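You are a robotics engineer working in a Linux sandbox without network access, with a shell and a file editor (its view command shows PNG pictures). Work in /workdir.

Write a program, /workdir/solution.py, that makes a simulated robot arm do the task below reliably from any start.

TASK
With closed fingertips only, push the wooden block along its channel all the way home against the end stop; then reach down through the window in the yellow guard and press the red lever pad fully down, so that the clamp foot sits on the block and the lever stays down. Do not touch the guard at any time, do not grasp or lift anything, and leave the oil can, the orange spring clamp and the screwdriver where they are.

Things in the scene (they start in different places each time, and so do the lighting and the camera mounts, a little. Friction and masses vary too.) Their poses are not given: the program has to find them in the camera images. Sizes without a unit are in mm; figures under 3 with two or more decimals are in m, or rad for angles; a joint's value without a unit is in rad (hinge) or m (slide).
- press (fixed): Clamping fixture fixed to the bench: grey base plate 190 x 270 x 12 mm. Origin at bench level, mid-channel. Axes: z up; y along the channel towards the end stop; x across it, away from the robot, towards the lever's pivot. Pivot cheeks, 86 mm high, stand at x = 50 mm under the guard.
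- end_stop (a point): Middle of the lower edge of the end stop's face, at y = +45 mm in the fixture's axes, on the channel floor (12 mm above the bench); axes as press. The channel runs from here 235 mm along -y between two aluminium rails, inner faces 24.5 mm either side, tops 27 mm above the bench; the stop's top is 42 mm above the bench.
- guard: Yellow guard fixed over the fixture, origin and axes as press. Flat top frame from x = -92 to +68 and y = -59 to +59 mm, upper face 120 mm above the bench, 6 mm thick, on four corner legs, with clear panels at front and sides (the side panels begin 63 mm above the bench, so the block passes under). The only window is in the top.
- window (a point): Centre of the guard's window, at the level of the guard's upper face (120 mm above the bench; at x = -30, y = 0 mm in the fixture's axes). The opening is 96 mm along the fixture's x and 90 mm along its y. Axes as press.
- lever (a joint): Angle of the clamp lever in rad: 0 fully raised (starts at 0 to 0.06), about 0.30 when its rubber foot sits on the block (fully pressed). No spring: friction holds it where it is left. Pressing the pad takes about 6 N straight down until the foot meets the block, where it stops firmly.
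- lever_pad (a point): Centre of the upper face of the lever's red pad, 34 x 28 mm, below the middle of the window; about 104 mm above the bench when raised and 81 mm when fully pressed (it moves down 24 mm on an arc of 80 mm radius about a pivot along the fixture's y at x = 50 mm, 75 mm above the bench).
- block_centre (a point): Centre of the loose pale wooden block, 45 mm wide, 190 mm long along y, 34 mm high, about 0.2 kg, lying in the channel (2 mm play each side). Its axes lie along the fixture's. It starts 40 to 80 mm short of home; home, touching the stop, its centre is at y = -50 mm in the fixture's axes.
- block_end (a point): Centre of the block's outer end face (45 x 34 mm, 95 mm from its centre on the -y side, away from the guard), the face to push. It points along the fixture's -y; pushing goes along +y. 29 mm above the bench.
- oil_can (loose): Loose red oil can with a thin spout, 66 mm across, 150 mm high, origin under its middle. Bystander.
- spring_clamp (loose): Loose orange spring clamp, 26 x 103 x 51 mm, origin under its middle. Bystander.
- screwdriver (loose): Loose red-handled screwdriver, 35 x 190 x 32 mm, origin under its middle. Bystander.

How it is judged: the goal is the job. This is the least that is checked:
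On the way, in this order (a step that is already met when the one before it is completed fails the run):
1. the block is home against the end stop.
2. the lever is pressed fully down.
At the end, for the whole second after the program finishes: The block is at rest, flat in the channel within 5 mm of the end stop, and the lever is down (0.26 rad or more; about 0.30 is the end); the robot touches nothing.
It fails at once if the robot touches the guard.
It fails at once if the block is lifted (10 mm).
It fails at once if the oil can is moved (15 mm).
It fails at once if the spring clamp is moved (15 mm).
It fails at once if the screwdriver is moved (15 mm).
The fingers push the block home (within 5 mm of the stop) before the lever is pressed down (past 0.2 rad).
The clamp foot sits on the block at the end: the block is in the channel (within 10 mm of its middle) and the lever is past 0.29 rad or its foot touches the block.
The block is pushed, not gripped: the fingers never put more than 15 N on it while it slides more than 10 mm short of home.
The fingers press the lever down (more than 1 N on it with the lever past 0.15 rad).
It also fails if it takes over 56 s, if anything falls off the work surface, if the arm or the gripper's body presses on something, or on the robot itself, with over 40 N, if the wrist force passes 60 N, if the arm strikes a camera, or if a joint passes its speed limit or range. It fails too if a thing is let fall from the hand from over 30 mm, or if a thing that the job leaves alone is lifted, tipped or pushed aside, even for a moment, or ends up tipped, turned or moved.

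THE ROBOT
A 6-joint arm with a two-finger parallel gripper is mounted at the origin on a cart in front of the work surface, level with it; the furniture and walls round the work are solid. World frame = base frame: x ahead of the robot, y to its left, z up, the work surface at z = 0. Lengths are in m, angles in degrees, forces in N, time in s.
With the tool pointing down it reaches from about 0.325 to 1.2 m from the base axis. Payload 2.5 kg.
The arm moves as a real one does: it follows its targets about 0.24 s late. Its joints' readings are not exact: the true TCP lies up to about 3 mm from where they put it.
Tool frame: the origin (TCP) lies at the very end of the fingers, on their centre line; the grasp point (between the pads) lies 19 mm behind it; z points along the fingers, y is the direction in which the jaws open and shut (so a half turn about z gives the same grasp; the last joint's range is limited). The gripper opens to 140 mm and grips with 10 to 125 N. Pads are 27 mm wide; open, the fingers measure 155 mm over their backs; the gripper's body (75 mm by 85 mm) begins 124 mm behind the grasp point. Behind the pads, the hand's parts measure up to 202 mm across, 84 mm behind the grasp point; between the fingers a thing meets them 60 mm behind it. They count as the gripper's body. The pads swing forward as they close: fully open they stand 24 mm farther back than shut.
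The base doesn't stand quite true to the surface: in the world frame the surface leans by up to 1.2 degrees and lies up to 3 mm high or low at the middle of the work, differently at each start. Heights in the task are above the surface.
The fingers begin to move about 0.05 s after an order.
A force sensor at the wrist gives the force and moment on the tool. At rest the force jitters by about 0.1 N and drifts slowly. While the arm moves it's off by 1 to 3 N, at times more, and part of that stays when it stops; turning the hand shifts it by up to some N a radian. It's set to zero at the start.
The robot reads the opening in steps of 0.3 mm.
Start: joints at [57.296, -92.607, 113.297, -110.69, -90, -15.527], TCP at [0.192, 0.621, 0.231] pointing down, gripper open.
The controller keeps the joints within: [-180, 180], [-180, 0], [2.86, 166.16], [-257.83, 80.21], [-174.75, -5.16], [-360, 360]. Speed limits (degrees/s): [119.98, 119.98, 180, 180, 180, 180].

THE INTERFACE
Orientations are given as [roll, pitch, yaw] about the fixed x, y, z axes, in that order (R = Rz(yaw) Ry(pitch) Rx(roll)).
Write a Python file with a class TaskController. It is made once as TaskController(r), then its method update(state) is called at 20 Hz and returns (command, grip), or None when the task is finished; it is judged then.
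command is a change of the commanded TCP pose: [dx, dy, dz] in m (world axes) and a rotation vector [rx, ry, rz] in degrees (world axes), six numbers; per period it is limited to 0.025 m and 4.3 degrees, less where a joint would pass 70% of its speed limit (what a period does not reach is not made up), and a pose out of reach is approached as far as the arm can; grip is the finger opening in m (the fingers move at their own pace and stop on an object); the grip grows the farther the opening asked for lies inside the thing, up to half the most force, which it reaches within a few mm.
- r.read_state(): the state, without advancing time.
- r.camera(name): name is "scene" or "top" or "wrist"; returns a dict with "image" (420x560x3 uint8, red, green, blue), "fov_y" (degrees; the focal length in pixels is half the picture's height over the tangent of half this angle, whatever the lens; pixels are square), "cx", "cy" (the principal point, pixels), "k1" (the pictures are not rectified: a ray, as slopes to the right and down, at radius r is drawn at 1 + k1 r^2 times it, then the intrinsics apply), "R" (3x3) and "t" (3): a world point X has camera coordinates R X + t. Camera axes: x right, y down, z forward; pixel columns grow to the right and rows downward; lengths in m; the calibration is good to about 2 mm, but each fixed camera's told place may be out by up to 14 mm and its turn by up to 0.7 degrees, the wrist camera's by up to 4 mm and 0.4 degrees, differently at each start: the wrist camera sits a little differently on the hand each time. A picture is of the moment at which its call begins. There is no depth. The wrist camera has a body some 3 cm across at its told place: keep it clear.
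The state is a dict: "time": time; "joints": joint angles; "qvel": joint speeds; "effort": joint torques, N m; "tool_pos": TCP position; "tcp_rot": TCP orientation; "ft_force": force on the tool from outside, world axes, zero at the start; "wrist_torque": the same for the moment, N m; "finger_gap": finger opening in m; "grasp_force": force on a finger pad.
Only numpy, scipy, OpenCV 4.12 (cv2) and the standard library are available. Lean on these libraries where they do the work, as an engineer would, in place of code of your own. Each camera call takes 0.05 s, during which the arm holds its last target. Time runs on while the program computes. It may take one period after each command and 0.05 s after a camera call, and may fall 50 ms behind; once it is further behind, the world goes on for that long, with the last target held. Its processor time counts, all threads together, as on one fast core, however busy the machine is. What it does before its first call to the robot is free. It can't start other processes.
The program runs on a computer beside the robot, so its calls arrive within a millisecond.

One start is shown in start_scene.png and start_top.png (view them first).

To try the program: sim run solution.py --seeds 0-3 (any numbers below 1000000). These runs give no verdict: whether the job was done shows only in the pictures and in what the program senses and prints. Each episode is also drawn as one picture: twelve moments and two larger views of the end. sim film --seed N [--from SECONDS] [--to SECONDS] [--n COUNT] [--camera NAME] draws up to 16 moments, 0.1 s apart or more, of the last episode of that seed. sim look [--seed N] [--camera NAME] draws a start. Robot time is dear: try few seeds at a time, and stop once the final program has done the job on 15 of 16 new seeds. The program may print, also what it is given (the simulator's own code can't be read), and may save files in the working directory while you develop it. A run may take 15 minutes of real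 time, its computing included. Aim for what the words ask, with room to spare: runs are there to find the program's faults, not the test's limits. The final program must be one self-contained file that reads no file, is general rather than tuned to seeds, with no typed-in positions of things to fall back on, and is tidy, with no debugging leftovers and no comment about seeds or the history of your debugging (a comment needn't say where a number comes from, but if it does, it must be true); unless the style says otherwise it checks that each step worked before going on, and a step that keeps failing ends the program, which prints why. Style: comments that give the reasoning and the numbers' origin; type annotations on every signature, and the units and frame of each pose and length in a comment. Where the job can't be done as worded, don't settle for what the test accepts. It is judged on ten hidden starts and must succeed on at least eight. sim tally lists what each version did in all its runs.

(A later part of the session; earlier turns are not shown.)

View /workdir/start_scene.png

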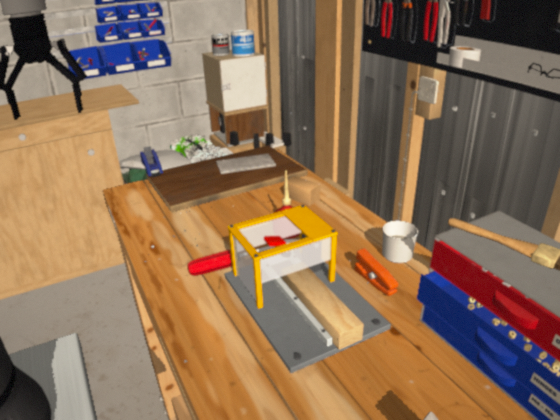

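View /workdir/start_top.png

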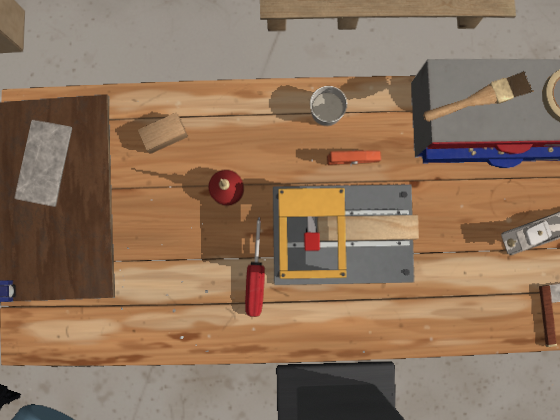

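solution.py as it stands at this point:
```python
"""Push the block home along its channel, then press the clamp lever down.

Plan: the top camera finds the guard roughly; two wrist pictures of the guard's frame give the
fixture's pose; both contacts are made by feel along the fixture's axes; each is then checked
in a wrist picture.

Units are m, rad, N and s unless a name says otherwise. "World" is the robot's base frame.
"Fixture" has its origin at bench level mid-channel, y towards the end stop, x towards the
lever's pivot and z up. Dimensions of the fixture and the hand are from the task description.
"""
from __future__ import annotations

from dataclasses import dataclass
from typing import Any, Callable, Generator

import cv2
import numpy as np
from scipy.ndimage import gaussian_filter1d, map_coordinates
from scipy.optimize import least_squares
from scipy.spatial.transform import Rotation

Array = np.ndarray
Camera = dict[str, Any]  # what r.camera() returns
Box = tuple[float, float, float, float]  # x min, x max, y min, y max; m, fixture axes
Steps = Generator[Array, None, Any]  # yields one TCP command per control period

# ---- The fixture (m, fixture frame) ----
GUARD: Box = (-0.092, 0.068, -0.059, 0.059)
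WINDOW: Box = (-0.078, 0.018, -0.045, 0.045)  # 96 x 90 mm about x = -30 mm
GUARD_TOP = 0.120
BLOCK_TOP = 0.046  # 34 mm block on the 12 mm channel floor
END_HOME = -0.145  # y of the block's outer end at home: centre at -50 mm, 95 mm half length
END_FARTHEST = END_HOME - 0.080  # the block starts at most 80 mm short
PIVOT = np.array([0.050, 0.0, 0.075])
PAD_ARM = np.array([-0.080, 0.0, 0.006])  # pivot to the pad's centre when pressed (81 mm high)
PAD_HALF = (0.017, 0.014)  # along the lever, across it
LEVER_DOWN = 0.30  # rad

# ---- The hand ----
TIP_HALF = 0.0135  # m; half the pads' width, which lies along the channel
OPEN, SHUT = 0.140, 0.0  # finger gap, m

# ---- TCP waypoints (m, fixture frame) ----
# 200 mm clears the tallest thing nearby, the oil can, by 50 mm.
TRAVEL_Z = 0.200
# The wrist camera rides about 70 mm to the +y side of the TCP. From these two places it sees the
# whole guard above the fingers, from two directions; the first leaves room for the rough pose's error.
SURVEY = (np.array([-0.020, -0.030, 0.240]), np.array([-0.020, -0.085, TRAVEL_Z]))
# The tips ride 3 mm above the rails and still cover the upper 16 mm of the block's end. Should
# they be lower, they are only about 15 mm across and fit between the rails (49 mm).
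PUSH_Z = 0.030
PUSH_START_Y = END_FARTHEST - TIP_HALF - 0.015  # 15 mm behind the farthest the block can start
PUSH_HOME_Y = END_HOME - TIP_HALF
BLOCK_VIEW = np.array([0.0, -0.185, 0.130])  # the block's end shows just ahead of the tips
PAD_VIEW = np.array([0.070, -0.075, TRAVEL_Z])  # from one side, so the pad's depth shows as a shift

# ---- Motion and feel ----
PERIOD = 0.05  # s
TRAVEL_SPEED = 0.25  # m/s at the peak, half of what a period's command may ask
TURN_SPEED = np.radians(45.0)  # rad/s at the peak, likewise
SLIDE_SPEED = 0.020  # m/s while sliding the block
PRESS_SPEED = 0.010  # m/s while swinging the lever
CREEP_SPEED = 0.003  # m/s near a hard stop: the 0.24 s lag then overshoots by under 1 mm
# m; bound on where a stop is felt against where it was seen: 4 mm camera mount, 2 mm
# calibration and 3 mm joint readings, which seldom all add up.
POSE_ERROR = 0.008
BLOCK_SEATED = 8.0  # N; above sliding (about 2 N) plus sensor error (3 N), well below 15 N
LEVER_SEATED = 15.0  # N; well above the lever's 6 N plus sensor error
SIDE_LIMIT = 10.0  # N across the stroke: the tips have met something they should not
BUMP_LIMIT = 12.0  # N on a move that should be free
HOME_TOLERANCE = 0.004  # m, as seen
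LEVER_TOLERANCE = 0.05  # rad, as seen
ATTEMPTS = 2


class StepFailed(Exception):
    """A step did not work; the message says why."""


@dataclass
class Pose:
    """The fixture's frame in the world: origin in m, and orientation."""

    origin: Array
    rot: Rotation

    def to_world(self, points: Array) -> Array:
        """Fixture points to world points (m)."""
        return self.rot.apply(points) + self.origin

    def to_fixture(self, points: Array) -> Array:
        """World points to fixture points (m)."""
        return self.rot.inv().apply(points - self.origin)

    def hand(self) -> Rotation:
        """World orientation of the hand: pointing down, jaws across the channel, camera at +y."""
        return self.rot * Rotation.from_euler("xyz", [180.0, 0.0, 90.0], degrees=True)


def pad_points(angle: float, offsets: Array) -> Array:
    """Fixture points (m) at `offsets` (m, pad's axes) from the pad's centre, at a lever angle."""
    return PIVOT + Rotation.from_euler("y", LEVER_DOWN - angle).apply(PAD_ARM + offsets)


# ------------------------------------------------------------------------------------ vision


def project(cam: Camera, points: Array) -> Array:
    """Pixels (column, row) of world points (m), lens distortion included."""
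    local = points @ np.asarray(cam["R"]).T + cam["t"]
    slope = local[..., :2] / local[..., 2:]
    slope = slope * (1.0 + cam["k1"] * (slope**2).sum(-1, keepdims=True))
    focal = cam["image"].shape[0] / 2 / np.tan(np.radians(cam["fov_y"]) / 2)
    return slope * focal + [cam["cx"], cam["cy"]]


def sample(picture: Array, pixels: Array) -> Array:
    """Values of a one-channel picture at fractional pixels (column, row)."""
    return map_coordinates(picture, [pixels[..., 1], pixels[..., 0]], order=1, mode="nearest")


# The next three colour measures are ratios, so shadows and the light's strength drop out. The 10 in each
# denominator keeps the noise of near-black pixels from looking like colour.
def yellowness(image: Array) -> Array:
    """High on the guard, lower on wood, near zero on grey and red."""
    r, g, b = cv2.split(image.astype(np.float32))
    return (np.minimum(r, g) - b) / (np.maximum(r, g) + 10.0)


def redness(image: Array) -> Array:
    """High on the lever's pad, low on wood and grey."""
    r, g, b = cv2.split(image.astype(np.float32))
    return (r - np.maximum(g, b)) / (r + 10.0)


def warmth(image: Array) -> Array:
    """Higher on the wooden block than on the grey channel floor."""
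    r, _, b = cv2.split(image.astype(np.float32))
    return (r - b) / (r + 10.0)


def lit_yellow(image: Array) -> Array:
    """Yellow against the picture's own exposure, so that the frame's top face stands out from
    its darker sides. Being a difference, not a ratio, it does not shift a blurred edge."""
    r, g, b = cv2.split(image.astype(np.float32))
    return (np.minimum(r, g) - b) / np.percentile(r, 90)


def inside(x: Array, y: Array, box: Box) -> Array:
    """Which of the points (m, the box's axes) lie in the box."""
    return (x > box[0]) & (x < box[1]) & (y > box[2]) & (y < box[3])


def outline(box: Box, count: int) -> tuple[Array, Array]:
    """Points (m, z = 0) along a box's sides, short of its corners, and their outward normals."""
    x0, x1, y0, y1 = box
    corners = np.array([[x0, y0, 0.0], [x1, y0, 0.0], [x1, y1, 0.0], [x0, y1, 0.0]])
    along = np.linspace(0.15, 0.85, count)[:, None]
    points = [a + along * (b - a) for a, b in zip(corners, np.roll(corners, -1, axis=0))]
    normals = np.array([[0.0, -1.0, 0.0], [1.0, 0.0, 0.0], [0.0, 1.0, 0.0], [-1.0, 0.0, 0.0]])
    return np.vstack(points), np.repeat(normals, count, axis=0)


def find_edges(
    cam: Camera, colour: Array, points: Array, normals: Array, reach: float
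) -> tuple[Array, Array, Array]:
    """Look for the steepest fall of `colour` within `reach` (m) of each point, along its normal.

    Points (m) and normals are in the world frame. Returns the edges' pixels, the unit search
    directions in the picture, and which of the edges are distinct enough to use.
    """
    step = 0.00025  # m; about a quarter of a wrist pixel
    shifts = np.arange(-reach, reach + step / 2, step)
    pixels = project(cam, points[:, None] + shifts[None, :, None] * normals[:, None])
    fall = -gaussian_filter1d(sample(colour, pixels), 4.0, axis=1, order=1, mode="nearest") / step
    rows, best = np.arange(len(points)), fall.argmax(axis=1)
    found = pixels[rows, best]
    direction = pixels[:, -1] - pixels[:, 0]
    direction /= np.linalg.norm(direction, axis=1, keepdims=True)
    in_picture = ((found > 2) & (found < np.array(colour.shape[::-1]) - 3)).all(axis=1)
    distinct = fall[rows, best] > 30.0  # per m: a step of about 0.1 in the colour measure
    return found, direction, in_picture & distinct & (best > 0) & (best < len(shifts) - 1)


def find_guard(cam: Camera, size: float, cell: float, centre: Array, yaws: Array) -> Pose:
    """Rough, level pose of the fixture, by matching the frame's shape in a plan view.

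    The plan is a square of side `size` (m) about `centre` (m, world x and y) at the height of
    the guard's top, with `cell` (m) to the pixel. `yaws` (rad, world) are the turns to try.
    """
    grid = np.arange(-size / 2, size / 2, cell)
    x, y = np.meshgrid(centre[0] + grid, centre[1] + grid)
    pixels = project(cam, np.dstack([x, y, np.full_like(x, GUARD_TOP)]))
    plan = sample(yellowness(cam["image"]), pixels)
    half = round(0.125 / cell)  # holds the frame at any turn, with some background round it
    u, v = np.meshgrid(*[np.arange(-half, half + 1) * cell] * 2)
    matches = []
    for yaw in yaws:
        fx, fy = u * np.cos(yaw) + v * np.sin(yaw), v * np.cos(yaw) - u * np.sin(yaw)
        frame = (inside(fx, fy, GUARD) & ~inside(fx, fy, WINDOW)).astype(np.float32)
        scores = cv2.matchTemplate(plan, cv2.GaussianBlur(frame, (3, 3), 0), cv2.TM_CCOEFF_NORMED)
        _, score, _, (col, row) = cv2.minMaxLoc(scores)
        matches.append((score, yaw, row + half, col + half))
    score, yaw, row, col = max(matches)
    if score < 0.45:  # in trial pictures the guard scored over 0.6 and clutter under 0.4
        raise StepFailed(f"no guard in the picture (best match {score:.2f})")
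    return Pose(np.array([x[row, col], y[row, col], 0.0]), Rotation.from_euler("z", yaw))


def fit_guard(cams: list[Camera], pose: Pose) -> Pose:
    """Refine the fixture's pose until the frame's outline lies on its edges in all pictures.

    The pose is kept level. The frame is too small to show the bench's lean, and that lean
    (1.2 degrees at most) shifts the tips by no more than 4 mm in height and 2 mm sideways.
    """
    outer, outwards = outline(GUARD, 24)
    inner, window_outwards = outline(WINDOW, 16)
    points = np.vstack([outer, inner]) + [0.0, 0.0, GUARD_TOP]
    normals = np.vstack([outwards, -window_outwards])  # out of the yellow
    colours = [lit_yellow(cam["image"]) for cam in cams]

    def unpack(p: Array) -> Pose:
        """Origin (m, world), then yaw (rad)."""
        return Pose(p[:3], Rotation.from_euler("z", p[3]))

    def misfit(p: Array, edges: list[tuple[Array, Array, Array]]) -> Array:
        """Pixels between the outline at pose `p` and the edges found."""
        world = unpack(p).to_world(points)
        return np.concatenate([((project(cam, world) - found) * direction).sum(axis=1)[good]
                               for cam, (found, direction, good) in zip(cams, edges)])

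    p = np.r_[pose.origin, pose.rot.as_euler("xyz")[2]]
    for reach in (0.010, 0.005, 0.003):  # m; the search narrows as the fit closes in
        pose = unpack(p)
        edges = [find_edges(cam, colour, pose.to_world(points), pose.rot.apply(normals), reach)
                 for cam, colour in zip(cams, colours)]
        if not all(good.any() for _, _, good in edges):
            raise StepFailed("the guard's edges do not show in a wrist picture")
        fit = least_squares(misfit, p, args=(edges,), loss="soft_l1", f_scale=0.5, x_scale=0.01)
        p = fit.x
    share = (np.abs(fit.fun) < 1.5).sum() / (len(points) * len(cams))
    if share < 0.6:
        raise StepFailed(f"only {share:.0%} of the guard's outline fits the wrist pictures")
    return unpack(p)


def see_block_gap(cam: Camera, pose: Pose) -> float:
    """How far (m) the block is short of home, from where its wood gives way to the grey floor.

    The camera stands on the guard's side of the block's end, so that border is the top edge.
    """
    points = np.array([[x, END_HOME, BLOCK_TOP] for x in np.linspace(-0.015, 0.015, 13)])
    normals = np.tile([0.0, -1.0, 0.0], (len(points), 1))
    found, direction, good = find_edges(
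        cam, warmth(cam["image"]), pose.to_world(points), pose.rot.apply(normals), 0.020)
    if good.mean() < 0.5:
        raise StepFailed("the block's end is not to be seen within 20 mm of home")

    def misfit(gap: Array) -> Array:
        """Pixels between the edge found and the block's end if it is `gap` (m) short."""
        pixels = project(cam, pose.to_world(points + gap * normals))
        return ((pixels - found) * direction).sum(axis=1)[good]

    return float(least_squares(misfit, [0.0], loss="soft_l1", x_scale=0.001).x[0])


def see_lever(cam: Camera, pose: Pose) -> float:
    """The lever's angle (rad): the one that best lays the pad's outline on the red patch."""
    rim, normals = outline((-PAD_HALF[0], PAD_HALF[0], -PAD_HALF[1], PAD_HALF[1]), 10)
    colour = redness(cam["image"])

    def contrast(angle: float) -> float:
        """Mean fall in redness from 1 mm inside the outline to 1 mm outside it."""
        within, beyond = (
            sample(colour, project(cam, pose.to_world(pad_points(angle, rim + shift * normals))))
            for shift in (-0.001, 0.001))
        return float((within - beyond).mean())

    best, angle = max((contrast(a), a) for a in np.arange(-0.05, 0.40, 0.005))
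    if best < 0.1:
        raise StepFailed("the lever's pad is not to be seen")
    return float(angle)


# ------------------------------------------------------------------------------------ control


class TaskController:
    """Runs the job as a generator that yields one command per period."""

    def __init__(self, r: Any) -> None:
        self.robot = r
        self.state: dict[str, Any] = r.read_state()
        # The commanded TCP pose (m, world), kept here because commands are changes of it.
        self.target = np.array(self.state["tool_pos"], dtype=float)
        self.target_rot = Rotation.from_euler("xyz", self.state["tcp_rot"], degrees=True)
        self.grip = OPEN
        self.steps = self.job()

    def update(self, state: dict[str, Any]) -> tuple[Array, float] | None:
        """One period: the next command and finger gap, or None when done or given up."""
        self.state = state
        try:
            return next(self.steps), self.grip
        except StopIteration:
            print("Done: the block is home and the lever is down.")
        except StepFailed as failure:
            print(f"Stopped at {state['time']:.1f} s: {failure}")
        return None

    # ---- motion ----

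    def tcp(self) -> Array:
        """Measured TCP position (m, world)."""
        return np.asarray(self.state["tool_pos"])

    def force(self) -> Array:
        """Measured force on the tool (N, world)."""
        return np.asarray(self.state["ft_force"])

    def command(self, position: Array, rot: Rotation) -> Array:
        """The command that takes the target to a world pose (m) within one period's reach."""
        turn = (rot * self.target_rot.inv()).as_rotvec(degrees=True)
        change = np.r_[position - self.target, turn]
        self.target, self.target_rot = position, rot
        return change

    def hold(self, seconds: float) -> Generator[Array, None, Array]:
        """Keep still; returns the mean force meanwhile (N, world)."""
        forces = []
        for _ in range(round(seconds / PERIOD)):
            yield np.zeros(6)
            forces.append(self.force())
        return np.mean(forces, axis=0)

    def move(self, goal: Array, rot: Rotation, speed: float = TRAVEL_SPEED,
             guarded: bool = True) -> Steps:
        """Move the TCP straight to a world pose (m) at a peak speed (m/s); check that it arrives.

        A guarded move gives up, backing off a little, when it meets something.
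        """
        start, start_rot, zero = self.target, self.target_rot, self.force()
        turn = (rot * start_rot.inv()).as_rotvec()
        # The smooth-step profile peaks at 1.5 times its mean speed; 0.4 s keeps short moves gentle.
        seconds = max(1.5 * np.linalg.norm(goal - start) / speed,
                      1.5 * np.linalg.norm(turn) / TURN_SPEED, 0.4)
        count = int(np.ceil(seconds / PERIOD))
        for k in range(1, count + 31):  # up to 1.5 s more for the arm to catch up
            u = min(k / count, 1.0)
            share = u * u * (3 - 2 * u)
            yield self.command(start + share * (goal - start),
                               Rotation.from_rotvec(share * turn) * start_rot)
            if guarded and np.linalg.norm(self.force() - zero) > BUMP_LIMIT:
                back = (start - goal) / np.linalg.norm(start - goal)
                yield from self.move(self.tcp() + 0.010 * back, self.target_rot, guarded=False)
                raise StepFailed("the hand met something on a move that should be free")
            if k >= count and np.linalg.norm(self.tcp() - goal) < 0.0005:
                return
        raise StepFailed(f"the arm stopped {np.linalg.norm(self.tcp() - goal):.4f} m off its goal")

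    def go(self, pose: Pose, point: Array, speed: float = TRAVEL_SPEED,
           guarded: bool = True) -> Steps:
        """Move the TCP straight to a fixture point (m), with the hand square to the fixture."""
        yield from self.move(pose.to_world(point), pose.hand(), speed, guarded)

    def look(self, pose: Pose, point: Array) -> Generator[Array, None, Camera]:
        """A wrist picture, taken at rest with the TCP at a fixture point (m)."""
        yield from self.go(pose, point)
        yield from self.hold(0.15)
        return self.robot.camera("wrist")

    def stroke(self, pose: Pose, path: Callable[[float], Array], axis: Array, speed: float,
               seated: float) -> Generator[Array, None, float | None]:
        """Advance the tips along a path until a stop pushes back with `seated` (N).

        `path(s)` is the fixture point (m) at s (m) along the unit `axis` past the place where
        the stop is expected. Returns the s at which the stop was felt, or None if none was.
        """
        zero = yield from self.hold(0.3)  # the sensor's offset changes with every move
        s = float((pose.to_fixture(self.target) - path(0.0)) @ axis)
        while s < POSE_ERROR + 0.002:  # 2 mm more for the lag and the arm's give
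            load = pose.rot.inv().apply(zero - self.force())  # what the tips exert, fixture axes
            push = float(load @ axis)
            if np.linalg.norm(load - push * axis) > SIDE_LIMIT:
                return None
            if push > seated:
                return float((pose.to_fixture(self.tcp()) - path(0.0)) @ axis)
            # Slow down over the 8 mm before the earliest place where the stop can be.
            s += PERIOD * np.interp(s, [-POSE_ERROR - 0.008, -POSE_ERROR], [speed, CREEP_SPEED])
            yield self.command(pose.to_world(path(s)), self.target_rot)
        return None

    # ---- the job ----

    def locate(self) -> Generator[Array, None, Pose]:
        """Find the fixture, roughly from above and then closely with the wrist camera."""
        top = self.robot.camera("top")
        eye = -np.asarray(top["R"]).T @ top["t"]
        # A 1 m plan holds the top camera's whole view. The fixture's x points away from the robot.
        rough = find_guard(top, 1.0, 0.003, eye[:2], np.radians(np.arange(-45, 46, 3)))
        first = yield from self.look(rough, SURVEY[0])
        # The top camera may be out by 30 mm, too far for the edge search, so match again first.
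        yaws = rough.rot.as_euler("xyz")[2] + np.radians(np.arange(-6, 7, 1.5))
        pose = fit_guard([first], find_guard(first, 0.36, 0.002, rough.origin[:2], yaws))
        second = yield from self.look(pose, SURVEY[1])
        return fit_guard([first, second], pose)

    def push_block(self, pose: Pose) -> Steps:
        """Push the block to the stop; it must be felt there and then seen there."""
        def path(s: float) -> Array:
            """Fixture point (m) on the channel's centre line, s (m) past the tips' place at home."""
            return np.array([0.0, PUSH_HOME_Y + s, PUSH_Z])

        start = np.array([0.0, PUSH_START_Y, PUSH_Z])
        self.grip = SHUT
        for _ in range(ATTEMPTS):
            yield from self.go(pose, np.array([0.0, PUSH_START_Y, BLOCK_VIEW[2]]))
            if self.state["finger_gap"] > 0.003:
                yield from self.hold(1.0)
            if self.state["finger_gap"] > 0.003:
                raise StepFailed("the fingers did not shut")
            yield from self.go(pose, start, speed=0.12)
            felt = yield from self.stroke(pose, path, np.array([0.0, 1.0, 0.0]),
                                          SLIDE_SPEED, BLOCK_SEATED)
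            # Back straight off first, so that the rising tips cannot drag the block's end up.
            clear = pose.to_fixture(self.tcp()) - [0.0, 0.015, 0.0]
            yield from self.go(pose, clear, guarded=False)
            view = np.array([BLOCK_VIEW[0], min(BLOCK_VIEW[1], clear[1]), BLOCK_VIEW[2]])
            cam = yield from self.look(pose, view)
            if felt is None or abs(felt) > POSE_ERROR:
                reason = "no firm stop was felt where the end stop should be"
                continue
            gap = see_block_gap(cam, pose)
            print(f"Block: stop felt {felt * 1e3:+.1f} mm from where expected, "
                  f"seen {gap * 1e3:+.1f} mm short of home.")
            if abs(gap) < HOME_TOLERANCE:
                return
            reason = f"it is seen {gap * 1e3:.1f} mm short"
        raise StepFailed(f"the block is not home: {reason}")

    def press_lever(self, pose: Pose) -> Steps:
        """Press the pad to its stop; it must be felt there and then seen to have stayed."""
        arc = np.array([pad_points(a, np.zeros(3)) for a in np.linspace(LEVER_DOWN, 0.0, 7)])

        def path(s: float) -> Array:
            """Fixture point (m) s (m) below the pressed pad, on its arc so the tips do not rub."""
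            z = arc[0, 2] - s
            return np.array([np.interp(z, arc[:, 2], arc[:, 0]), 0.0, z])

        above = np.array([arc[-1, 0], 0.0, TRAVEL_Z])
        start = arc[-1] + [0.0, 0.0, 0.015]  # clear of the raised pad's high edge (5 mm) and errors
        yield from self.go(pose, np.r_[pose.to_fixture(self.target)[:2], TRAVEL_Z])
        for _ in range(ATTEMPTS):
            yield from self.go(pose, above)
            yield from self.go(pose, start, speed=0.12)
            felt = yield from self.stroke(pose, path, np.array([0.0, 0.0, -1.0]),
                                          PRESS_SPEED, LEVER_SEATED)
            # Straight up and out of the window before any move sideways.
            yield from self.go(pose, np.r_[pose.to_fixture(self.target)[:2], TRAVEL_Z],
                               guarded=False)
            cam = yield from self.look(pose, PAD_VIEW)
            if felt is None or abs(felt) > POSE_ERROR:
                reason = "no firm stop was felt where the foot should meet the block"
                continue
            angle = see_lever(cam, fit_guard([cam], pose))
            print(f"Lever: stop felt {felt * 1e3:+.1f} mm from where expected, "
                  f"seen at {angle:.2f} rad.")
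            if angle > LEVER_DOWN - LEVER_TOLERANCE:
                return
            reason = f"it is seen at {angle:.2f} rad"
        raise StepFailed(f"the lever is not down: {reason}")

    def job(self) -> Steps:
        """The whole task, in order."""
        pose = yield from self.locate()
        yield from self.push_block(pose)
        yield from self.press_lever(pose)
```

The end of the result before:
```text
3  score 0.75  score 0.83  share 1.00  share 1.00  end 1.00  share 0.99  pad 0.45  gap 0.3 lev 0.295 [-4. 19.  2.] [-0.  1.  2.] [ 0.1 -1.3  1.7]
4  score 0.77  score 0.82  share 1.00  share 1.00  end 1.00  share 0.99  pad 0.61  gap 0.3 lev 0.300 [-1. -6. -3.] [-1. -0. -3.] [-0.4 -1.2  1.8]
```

```bash
cd /workdir; python3 - <<'E'
s=open('solution.py').read()
def rep(a,b):
    global s
    assert s.count(a)==1,a
    s=s.replace(a,b)
rep('''# m; bound on where a stop is felt against where it was seen: 4 mm camera mount, 2 mm
# calibration and 3 mm joint readings, which seldom all add up.
POSE_ERROR = 0.008
BLOCK_SEATED = 8.0  # N; above sliding (about 2 N) plus sensor error (3 N), well below 15 N''',
'''# m; bound on where a stop is felt against where it was seen: 4 mm camera mount, 2 mm
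# calibration and 3 mm joint readings.
POSE_ERROR = 0.009
BLOCK_SEATED = 8.0  # N; above the block's weight (2 N) plus sensor error (3 N), well below 15 N''')
rep('''SIDE_LIMIT = 10.0  # N across the stroke: the tips have met something they should not
BUMP_LIMIT = 12.0  # N on a move that should be free
HOME_TOLERANCE = 0.004  # m, as seen
LEVER_TOLERANCE = 0.05  # rad, as seen
ATTEMPTS = 2''','''# Friction at the tips can give a side force up to about the push itself. This much more (N)
# means that they have met something they should not.
SIDE_LIMIT = 8.0
BUMP_LIMIT = 12.0  # N on a move that should be free; four times the sensor's error in motion
# The pictures confirm what was felt; their tolerances cover what the bench's lean can add.
HOME_TOLERANCE = 0.004  # m along the channel
LEVER_TOLERANCE = 0.04  # rad
ATTEMPTS = 2  # for each of the two steps''')
rep("> SIDE_LIMIT:","> SIDE_LIMIT + max(push, 0.0):")
rep("Returns the s at which the stop was felt, or None if none was.","Returns the s at which the stop was felt, or None if there was\n        none or the tips snagged.")
rep("""    if score < 0.45:  # in trial pictures the guard scored over 0.6 and clutter under 0.4""","""    if score < 0.45:  # measured: the guard scores over 0.6, clutter on the bench under 0.4""")
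rep('''    """Fixture point (m) s (m) below''','''    """Fixture point (m) s (m) below''')
rep("        start = np.array([0.0, PUSH_START_Y, PUSH_Z])\n","        start = np.array([0.0, PUSH_START_Y, PUSH_Z])  # m, fixture, as are all points below\n")
rep("        arc = np.array([pad_points","        # The pad's centre from pressed to raised; m, fixture, as are all points below.\n        arc = np.array([pad_points")
rep("        yield from self.go(pose, np.r_[pose.to_fixture(self.target)[:2], TRAVEL_Z])\n","        # Up first, so that the way to the window passes well over the guard.\n        yield from self.go(pose, np.r_[pose.to_fixture(self.target)[:2], TRAVEL_Z])\n")
rep("PAD_VIEW = np.array([0.070, -0.075, TRAVEL_Z])  # from one side, so the pad's depth shows as a shift","PAD_VIEW = np.array([0.070, -0.075, TRAVEL_Z])  # from one side, where depth shows as a shift")
rep("""        return fit_guard([first, second], pose)
""","""        pose = fit_guard([first, second], pose)
        print(f"Fixture at {pose.origin.round(3)} m, "
              f"turned {pose.rot.as_euler('xyz', degrees=True)[2]:.1f} deg.")
        return pose
""")
open('solution.py','w').write(s)
E
sim run solution.py --seeds 100-105
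```

```text
seed 100: ran (34.7 s)
  peaks (forces smoothed over 0.04 s; joint_speed as a share of its limit): {'wrist_N': 20.36, 'joint_speed': 0.24}
  printed:
    Fixture at [ 0.526  0.183 -0.003] m, turned -15.4 deg.
    Block: stop felt +2.7 mm from where expected, seen +1.0 mm short of home.
    Lever: stop felt -2.7 mm from where expected, seen at 0.30 rad.
    Done: the block is home and the lever is down.
seed 101: ran (35.2 s)
  peaks (forces smoothed over 0.04 s; joint_speed as a share of its limit): {'wrist_N': 23.78, 'joint_speed': 0.24}
  printed:
    Fixture at [ 0.532  0.151 -0.004] m, turned 0.7 deg.
    Block: stop felt +1.8 mm from where expected, seen +1.1 mm short of home.
    Lever: stop felt -0.9 mm from where expected, seen at 0.33 rad.
    Done: the block is home and the lever is down.
seed 102: ran (32.55 s)
  peaks (forces smoothed over 0.04 s; joint_speed as a share of its limit): {'wrist_N': 19.91, 'joint_speed': 0.26}
  printed:
    Fixture at [ 0.471  0.184 -0.008] m, turned -7.9 deg.
    Block: stop felt -0.5 mm from where expected, seen +0.0 mm short of home.
    Lever: stop felt -5.7 mm from where expected, seen at 0.32 rad.
    Done: the block is home and the lever is down.
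seed 103: ran (34.65 s)
  peaks (forces smoothed over 0.04 s; joint_speed as a share of its limit): {'wrist_N': 22.37, 'joint_speed': 0.26}
  printed:
    Fixture at [ 0.485  0.131 -0.007] m, turned 8.1 deg.
    Block: stop felt +2.4 mm from where expected, seen +0.8 mm short of home.
    Lever: stop felt -3.1 mm from where expected, seen at 0.33 rad.
    Done: the block is home and the lever is down.
seed 104: ran (34.95 s)
  peaks (forces smoothed over 0.04 s; joint_speed as a share of its limit): {'wrist_N': 20.83, 'joint_speed': 0.24}
  printed:
    Fixture at [ 0.526  0.196 -0.002] m, turned -12.9 deg.
    Block: stop felt +2.8 mm from where expected, seen +0.1 mm short of home.
    Lever: stop felt -1.8 mm from where expected, seen at 0.29 rad.
    Done: the block is home and the lever is down.
seed 105: ran (33.6 s)
  peaks (forces smoothed over 0.04 s; joint_speed as a share of its limit): {'wrist_N': 23.0, 'joint_speed': 0.22}
  printed:
    Fixture at [0.514 0.241 0.001] m, turned -1.6 deg.
    Block: stop felt -0.5 mm from where expected, seen +0.7 mm short of home.
    Lever: stop felt -1.9 mm from where expected, seen at 0.30 rad.
    Done: the block is home and the lever is down.
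seed 100 drawn, picture: /workdir/pics/film_11_100.png
seed 101 drawn, picture: /workdir/pics/film_11_101.png
seed 102 drawn, picture: /workdir/pics/film_11_102.png
seed 103 drawn, picture: /workdir/pics/film_11_103.png
seed 104 drawn, picture: /workdir/pics/film_11_104.png
seed 105 drawn, picture: /workdir/pics/film_11_105.png
6 run
```

```bash
cd /workdir; python3 - <<'E'
import pickle,cv2,numpy as np
from solution import project
st,d=pickle.load(open('data/probe.pkl','rb'))
top,c,out,sc=pickle.load(open('data/v1.pkl','rb'))
def draw(cam,box,crop):
    im=cv2.resize(cam['image'][...,::-1],None,fx=3,fy=3,interpolation=cv2.INTER_CUBIC)
    x,y=box
    for z in (0,.05,.1,.15,.2):
        q=project(cam,np.array([[x+.1,y,z],[x,y,z],[x,y-.1,z]]))*3+1
        cv2.polylines(im,[q.astype(np.int32)],False,(0,255,0)); cv2.putText(im,str(z),tuple(q[1].astype(int).tolist()),0,.5,(0,255,255))
    return im[crop[0]*3:crop[0]*3+660,crop[1]*3:crop[1]*3+600]
b=(.66,-.08)
cv2.imwrite('m.png',np.hstack([draw(d['top'],b,(0,360)),draw(d['scene'],b,(180,360)),draw(out[2],b,(130,360))]))
E
sim film --seed 103 --from 7.5 --to 9 --n 2 --camera scene
```

View /workdir/m.png

View /workdir/pics/film_11_103.png

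```text
picture: /workdir/pics/part_0_103.png
```

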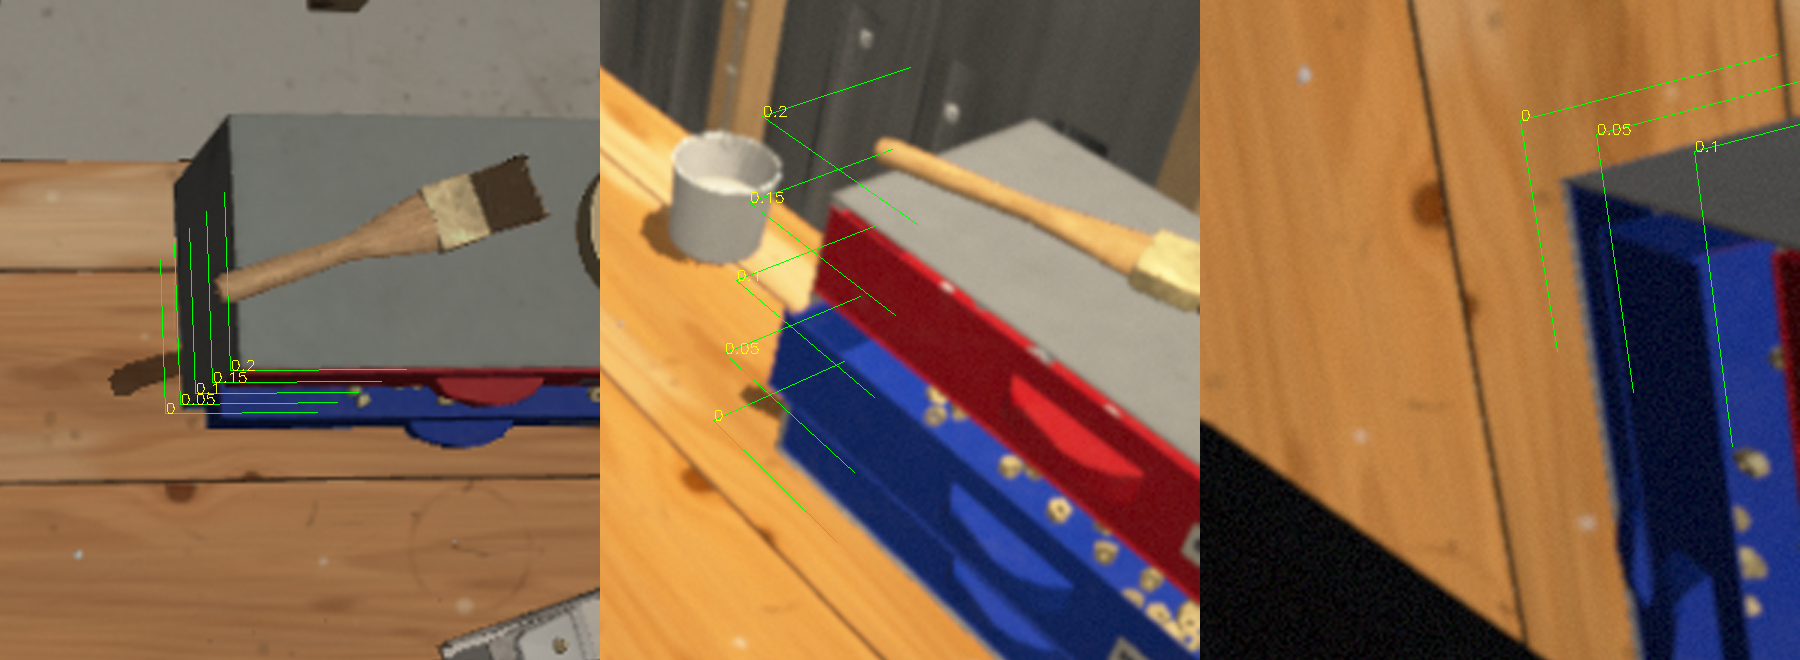

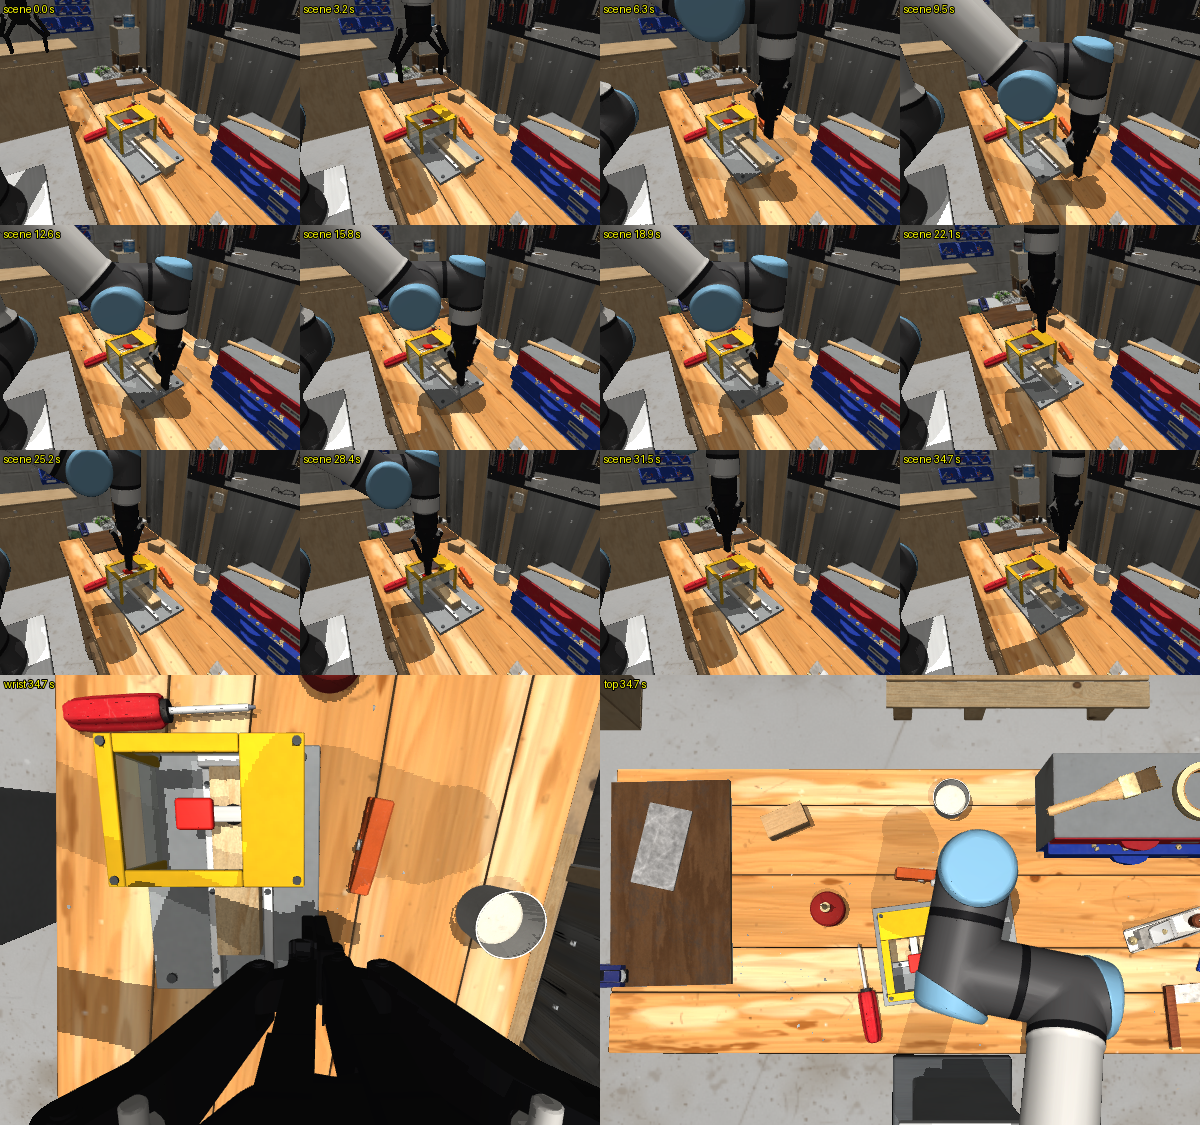

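```bash
cd /workdir; sim run solution.py --seeds 106-115 | grep -v drawn; sim tally; python3 - <<'E'
import cv2,glob,numpy as np
t=[]
for s in range(100,116):
    im=cv2.imread(glob.glob(f'pics/film_*_{s}.png')[0])[675:,:600]
    im=cv2.resize(im[:380,20:480],(400,330)); cv2.putText(im,str(s),(330,20),0,.7,(255,255,255),2); t.append(im)
cv2.imwrite('m.png',np.vstack([np.hstack(t[i:i+4]) for i in range(0,16,4)]))
E
```

View /workdir/m.png

```text
seed 106: ran (35.1 s)
  peaks (forces smoothed over 0.04 s; joint_speed as a share of its limit): {'wrist_N': 20.09, 'joint_speed': 0.25}
  printed:
    Fixture at [ 0.536  0.107 -0.003] m, turned -3.3 deg.
    Block: stop felt +0.8 mm from where expected, seen -0.4 mm short of home.
    Lever: stop felt -0.8 mm from where expected, seen at 0.32 rad.
    Done: the block is home and the lever is down.
seed 107: ran (33.1 s)
  peaks (forces smoothed over 0.04 s; joint_speed as a share of its limit): {'wrist_N': 19.73, 'joint_speed': 0.25}
  printed:
    Fixture at [ 0.511  0.17  -0.004] m, turned 4.8 deg.
    Block: stop felt -1.1 mm from where expected, seen +1.2 mm short of home.
    Lever: stop felt -4.0 mm from where expected, seen at 0.30 rad.
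    Done: the block is home and the lever is down.
seed 108: ran (34.4 s)
  peaks (forces smoothed over 0.04 s; joint_speed as a share of its limit): {'wrist_N': 21.01, 'joint_speed': 0.24}
  printed:
    Fixture at [ 0.525  0.187 -0.003] m, turned -6.6 deg.
    Block: stop felt +3.6 mm from where expected, seen +0.0 mm short of home.
    Lever: stop felt -4.5 mm from where expected, seen at 0.32 rad.
    Done: the block is home and the lever is down.
seed 109: ran (33.1 s)
  peaks (forces smoothed over 0.04 s; joint_speed as a share of its limit): {'wrist_N': 19.91, 'joint_speed': 0.24}
  printed:
    Fixture at [ 0.506  0.223 -0.001] m, turned -7.2 deg.
    Block: stop felt -2.2 mm from where expected, seen +1.7 mm short of home.
    Lever: stop felt -1.9 mm from where expected, seen at 0.32 rad.
    Done: the block is home and the lever is down.
seed 110: ran (35.45 s)
  peaks (forces smoothed over 0.04 s; joint_speed as a share of its limit): {'wrist_N': 20.89, 'joint_speed': 0.25}
  printed:
    Fixture at [ 0.531  0.172 -0.001] m, turned -2.1 deg.
    Block: stop felt +2.2 mm from where expected, seen +0.7 mm short of home.
    Lever: stop felt -0.0 mm from where expected, seen at 0.33 rad.
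    Done: the block is home and the lever is down.
seed 111: ran (34.4 s)
  peaks (forces smoothed over 0.04 s; joint_speed as a share of its limit): {'wrist_N': 19.68, 'joint_speed': 0.27}
  printed:
    Fixture at [0.471 0.126 0.001] m, turned 2.6 deg.
    Block: stop felt +0.2 mm from where expected, seen +1.3 mm short of home.
    Lever: stop felt -1.9 mm from where expected, seen at 0.31 rad.
    Done: the block is home and the lever is down.
seed 112: ran (33.75 s)
  peaks (forces smoothed over 0.04 s; joint_speed as a share of its limit): {'wrist_N': 24.63, 'joint_speed': 0.27}
  printed:
    Fixture at [ 0.469  0.221 -0.006] m, turned -15.7 deg.
    Block: stop felt -0.5 mm from where expected, seen +1.2 mm short of home.
    Lever: stop felt -1.0 mm from where expected, seen at 0.31 rad.
    Done: the block is home and the lever is down.
seed 113: ran (33.2 s)
  peaks (forces smoothed over 0.04 s; joint_speed as a share of its limit): {'wrist_N': 23.81, 'joint_speed': 0.26}
  printed:
    Fixture at [0.467 0.126 0.   ] m, turned 1.0 deg.
    Block: stop felt -2.8 mm from where expected, seen +0.1 mm short of home.
    Lever: stop felt -2.1 mm from where expected, seen at 0.32 rad.
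    Done: the block is home and the lever is down.
seed 114: ran (33.5 s)
  peaks (forces smoothed over 0.04 s; joint_speed as a share of its limit): {'wrist_N': 21.73, 'joint_speed': 0.26}
  printed:
    Fixture at [ 0.516  0.123 -0.006] m, turned 3.9 deg.
    Block: stop felt -0.4 mm from where expected, seen +2.3 mm short of home.
    Lever: stop felt -4.3 mm from where expected, seen at 0.32 rad.
    Done: the block is home and the lever is down.
seed 115: ran (31.65 s)
  peaks (forces smoothed over 0.04 s; joint_speed as a share of its limit): {'wrist_N': 21.06, 'joint_speed': 0.24}
  printed:
    Fixture at [ 0.515  0.19  -0.008] m, turned 7.0 deg.
    Block: stop felt -3.0 mm from where expected, seen +1.2 mm short of home.
    Lever: stop felt -6.4 mm from where expected, seen at 0.30 rad.
    Done: the block is home and the lever is down.
10 run
version 1, probe.py: 1 runs, on seeds 1; peak wrist force 0 N, highest fall 0 mm, largest shift of a thing to be left alone 0 mm
version 2, probe.py: 2 runs, on seeds 2,6; peak wrist force 1 N, highest fall 0 mm, largest shift of a thing to be left alone 0 mm
version 3, dev.py: 2 runs, on seeds 1,6; peak wrist force 23 N, highest fall 0 mm, largest shift of a thing to be left alone 0 mm
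version 4, solution.py as it stands: 16 runs, on seeds 100-115; peak wrist force 25 N, highest fall 0 mm, largest shift of a thing to be left alone 0 mm
```

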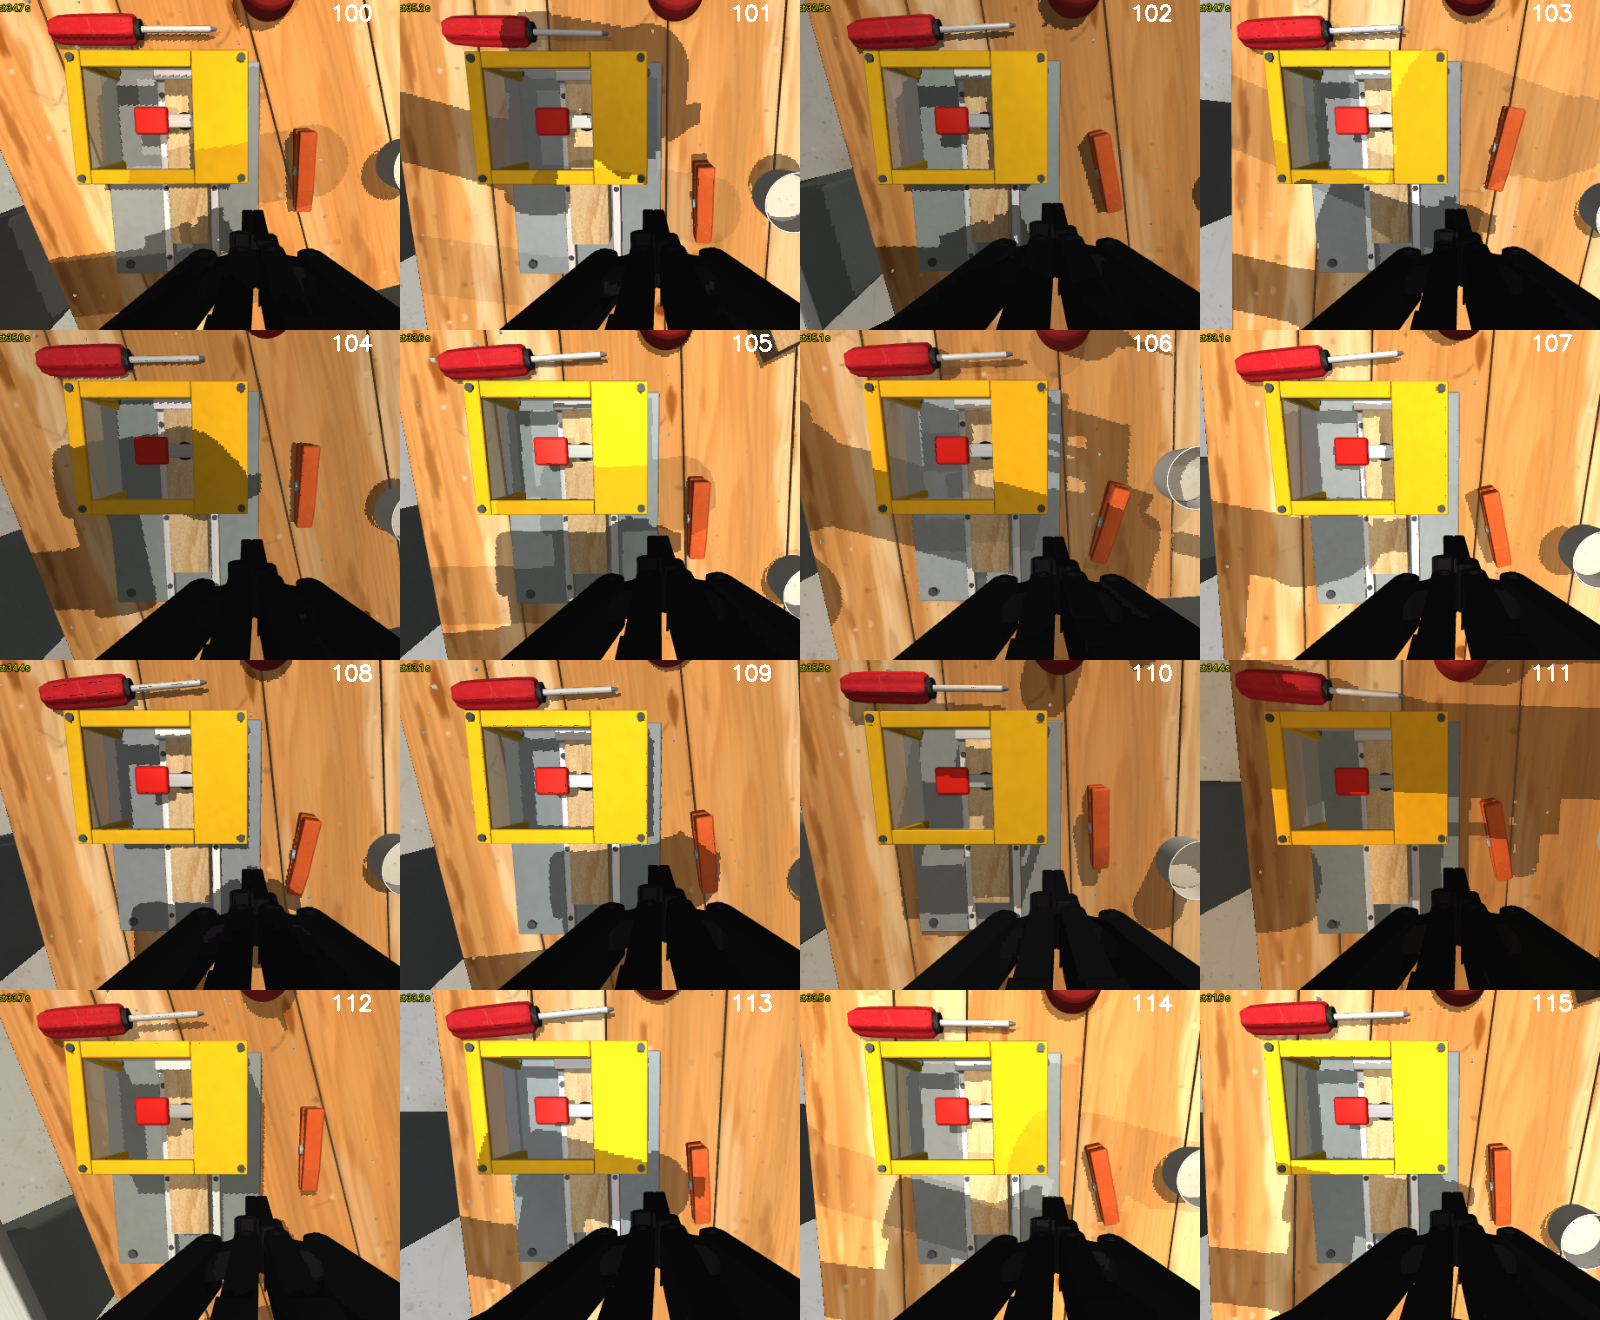

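```bash
cd /workdir; sim film --seed 115 --from 25.5 --to 28 --n 4 --camera wrist; cp $(ls -t pics/part_*_115.png | head -1) m.png; sed -n 1,85p solution.py; awk 'length>100' solution.py; rm -f base.py probe.py dev.py tail.py off.py marg.py plot.py
```

View /workdir/m.png

```text
picture: /workdir/pics/part_1_115.png
"""Push the block home along its channel, then press the clamp lever down.

Plan: the top camera finds the guard roughly; two wrist pictures of the guard's frame give the
fixture's pose; both contacts are made by feel along the fixture's axes; each is then checked
in a wrist picture.

Units are m, rad, N and s unless a name says otherwise. "World" is the robot's base frame.
"Fixture" has its origin at bench level mid-channel, y towards the end stop, x towards the
lever's pivot and z up. Dimensions of the fixture and the hand are from the task description.
"""
from __future__ import annotations

from dataclasses import dataclass
from typing import Any, Callable, Generator

import cv2
import numpy as np
from scipy.ndimage import gaussian_filter1d, map_coordinates
from scipy.optimize import least_squares
from scipy.spatial.transform import Rotation

Array = np.ndarray
Camera = dict[str, Any]  # what r.camera() returns
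Box = tuple[float, float, float, float]  # x min, x max, y min, y max; m, fixture axes
Steps = Generator[Array, None, Any]  # yields one TCP command per control period

# ---- The fixture (m, fixture frame) ----
GUARD: Box = (-0.092, 0.068, -0.059, 0.059)
WINDOW: Box = (-0.078, 0.018, -0.045, 0.045)  # 96 x 90 mm about x = -30 mm
GUARD_TOP = 0.120
BLOCK_TOP = 0.046  # 34 mm block on the 12 mm channel floor
END_HOME = -0.145  # y of the block's outer end at home: centre at -50 mm, 95 mm half length
END_FARTHEST = END_HOME - 0.080  # the block starts at most 80 mm short
PIVOT = np.array([0.050, 0.0, 0.075])
PAD_ARM = np.array([-0.080, 0.0, 0.006])  # pivot to the pad's centre when pressed (81 mm high)
PAD_HALF = (0.017, 0.014)  # along the lever, across it
LEVER_DOWN = 0.30  # rad

# ---- The hand ----
TIP_HALF = 0.0135  # m; half the pads' width, which lies along the channel
OPEN, SHUT = 0.140, 0.0  # finger gap, m

# ---- TCP waypoints (m, fixture frame) ----
# 200 mm clears the tallest thing nearby, the oil can, by 50 mm.
TRAVEL_Z = 0.200
# The wrist camera rides about 70 mm to the +y side of the TCP. From these two places it sees the
# whole guard above the fingers, from two directions; the first leaves room for the rough pose's error.
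SURVEY = (np.array([-0.020, -0.030, 0.240]), np.array([-0.020, -0.085, TRAVEL_Z]))
# The tips ride 3 mm above the rails and still cover the upper 16 mm of the block's end. Should
# they be lower, they are only about 15 mm across and fit between the rails (49 mm).
PUSH_Z = 0.030
PUSH_START_Y = END_FARTHEST - TIP_HALF - 0.015  # 15 mm behind the farthest the block can start
PUSH_HOME_Y = END_HOME - TIP_HALF
BLOCK_VIEW = np.array([0.0, -0.185, 0.130])  # the block's end shows just ahead of the tips
PAD_VIEW = np.array([0.070, -0.075, TRAVEL_Z])  # from one side, where depth shows as a shift

# ---- Motion and feel ----
PERIOD = 0.05  # s
TRAVEL_SPEED = 0.25  # m/s at the peak, half of what a period's command may ask
TURN_SPEED = np.radians(45.0)  # rad/s at the peak, likewise
SLIDE_SPEED = 0.020  # m/s while sliding the block
PRESS_SPEED = 0.010  # m/s while swinging the lever
CREEP_SPEED = 0.003  # m/s near a hard stop: the 0.24 s lag then overshoots by under 1 mm
# m; bound on where a stop is felt against where it was seen: 4 mm camera mount, 2 mm
# calibration and 3 mm joint readings.
POSE_ERROR = 0.009
BLOCK_SEATED = 8.0  # N; above the block's weight (2 N) plus sensor error (3 N), well below 15 N
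LEVER_SEATED = 15.0  # N; well above the lever's 6 N plus sensor error
# Friction at the tips can give a side force up to about the push itself. This much more (N)
# means that they have met something they should not.
SIDE_LIMIT = 8.0
BUMP_LIMIT = 12.0  # N on a move that should be free; four times the sensor's error in motion
# The pictures confirm what was felt; their tolerances cover what the bench's lean can add.
HOME_TOLERANCE = 0.004  # m along the channel
LEVER_TOLERANCE = 0.04  # rad
ATTEMPTS = 2  # for each of the two steps


class StepFailed(Exception):
    """A step did not work; the message says why."""


@dataclass
class Pose:
    """The fixture's frame in the world: origin in m, and orientation."""
# whole guard above the fingers, from two directions; the first leaves room for the rough pose's error.
# The next three colour measures are ratios, so shadows and the light's strength drop out. The 10 in each
            """Fixture point (m) on the channel's centre line, s (m) past the tips' place at home."""
```

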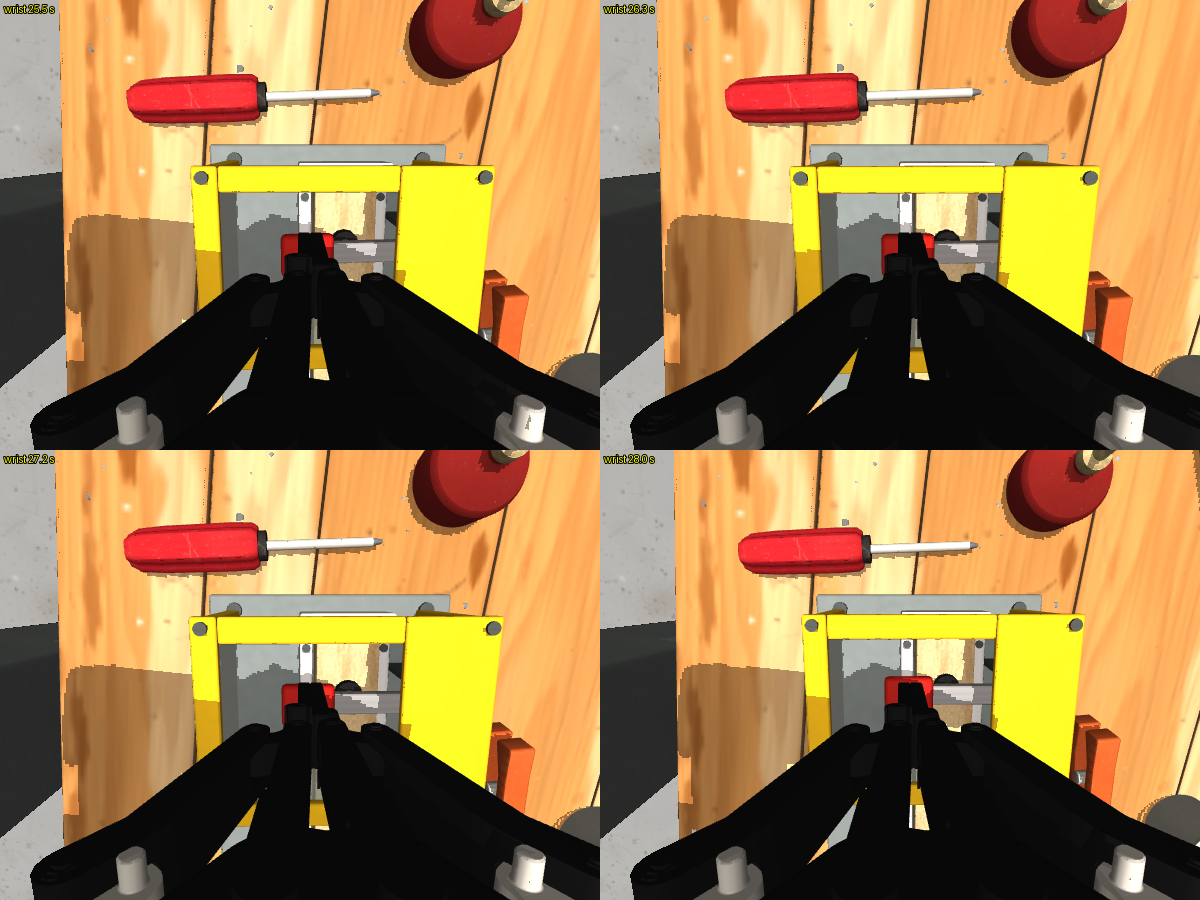

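```bash
cd /workdir; cp solution.py /tmp/tested.py; python3 - <<'E'
import ast
s=open('solution.py').read()
def rep(a,b):
    global s
    assert s.count(a)==1,a
    s=s.replace(a,b)
rep("Dimensions of the fixture and the hand are from the task description.","The fixture's dimensions are from the task description.")
rep("""# whole guard above the fingers, from two directions; the first leaves room for the rough pose's error.""","""# whole guard above the fingers; the higher one leaves room for the rough pose's error.""")
rep("""# they be lower, they are only about 15 mm across and fit between the rails (49 mm).""","""# they be lower, they fit between the rails (49 mm): the wrist pictures show them 15 mm across.""")
rep("""drop out. The 10 in each
# denominator""","""drop out. The 10
# in each denominator""")
rep("on the channel's centre line, s (m) past","in mid-channel, s (m) past")
open('solution.py','w').write(s)
def code(t):
    t=ast.parse(t)
    for n in ast.walk(t):
        if isinstance(n,(ast.Module,ast.FunctionDef,ast.ClassDef)) and ast.get_docstring(n): n.body[0].value.value=''
    return ast.dump(t)
print('code identical:',code(s)==code(open('/tmp/tested.py').read()))
E
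sim run solution.py --seeds 116; sim tally | tail -2
```

```text
code identical: True
seed 116: ran (32.0 s)
  peaks (forces smoothed over 0.04 s; joint_speed as a share of its limit): {'wrist_N': 22.19, 'joint_speed': 0.24}
  printed:
    Fixture at [ 0.469  0.228 -0.002] m, turned 10.6 deg.
    Block: stop felt -3.8 mm from where expected, seen +0.7 mm short of home.
    Lever: stop felt -3.3 mm from where expected, seen at 0.31 rad.
    Done: the block is home and the lever is down.
seed 116 drawn, picture: /workdir/pics/film_22_116.png
1 run
version 4, solution.py: 16 runs, on seeds 100-115; peak wrist force 25 N, highest fall 0 mm, largest shift of a thing to be left alone 0 mm
version 5, solution.py as it stands: 1 runs, on seeds 116; peak wrist force 22 N, highest fall 0 mm, largest shift of a thing to be left alone 0 mm
```

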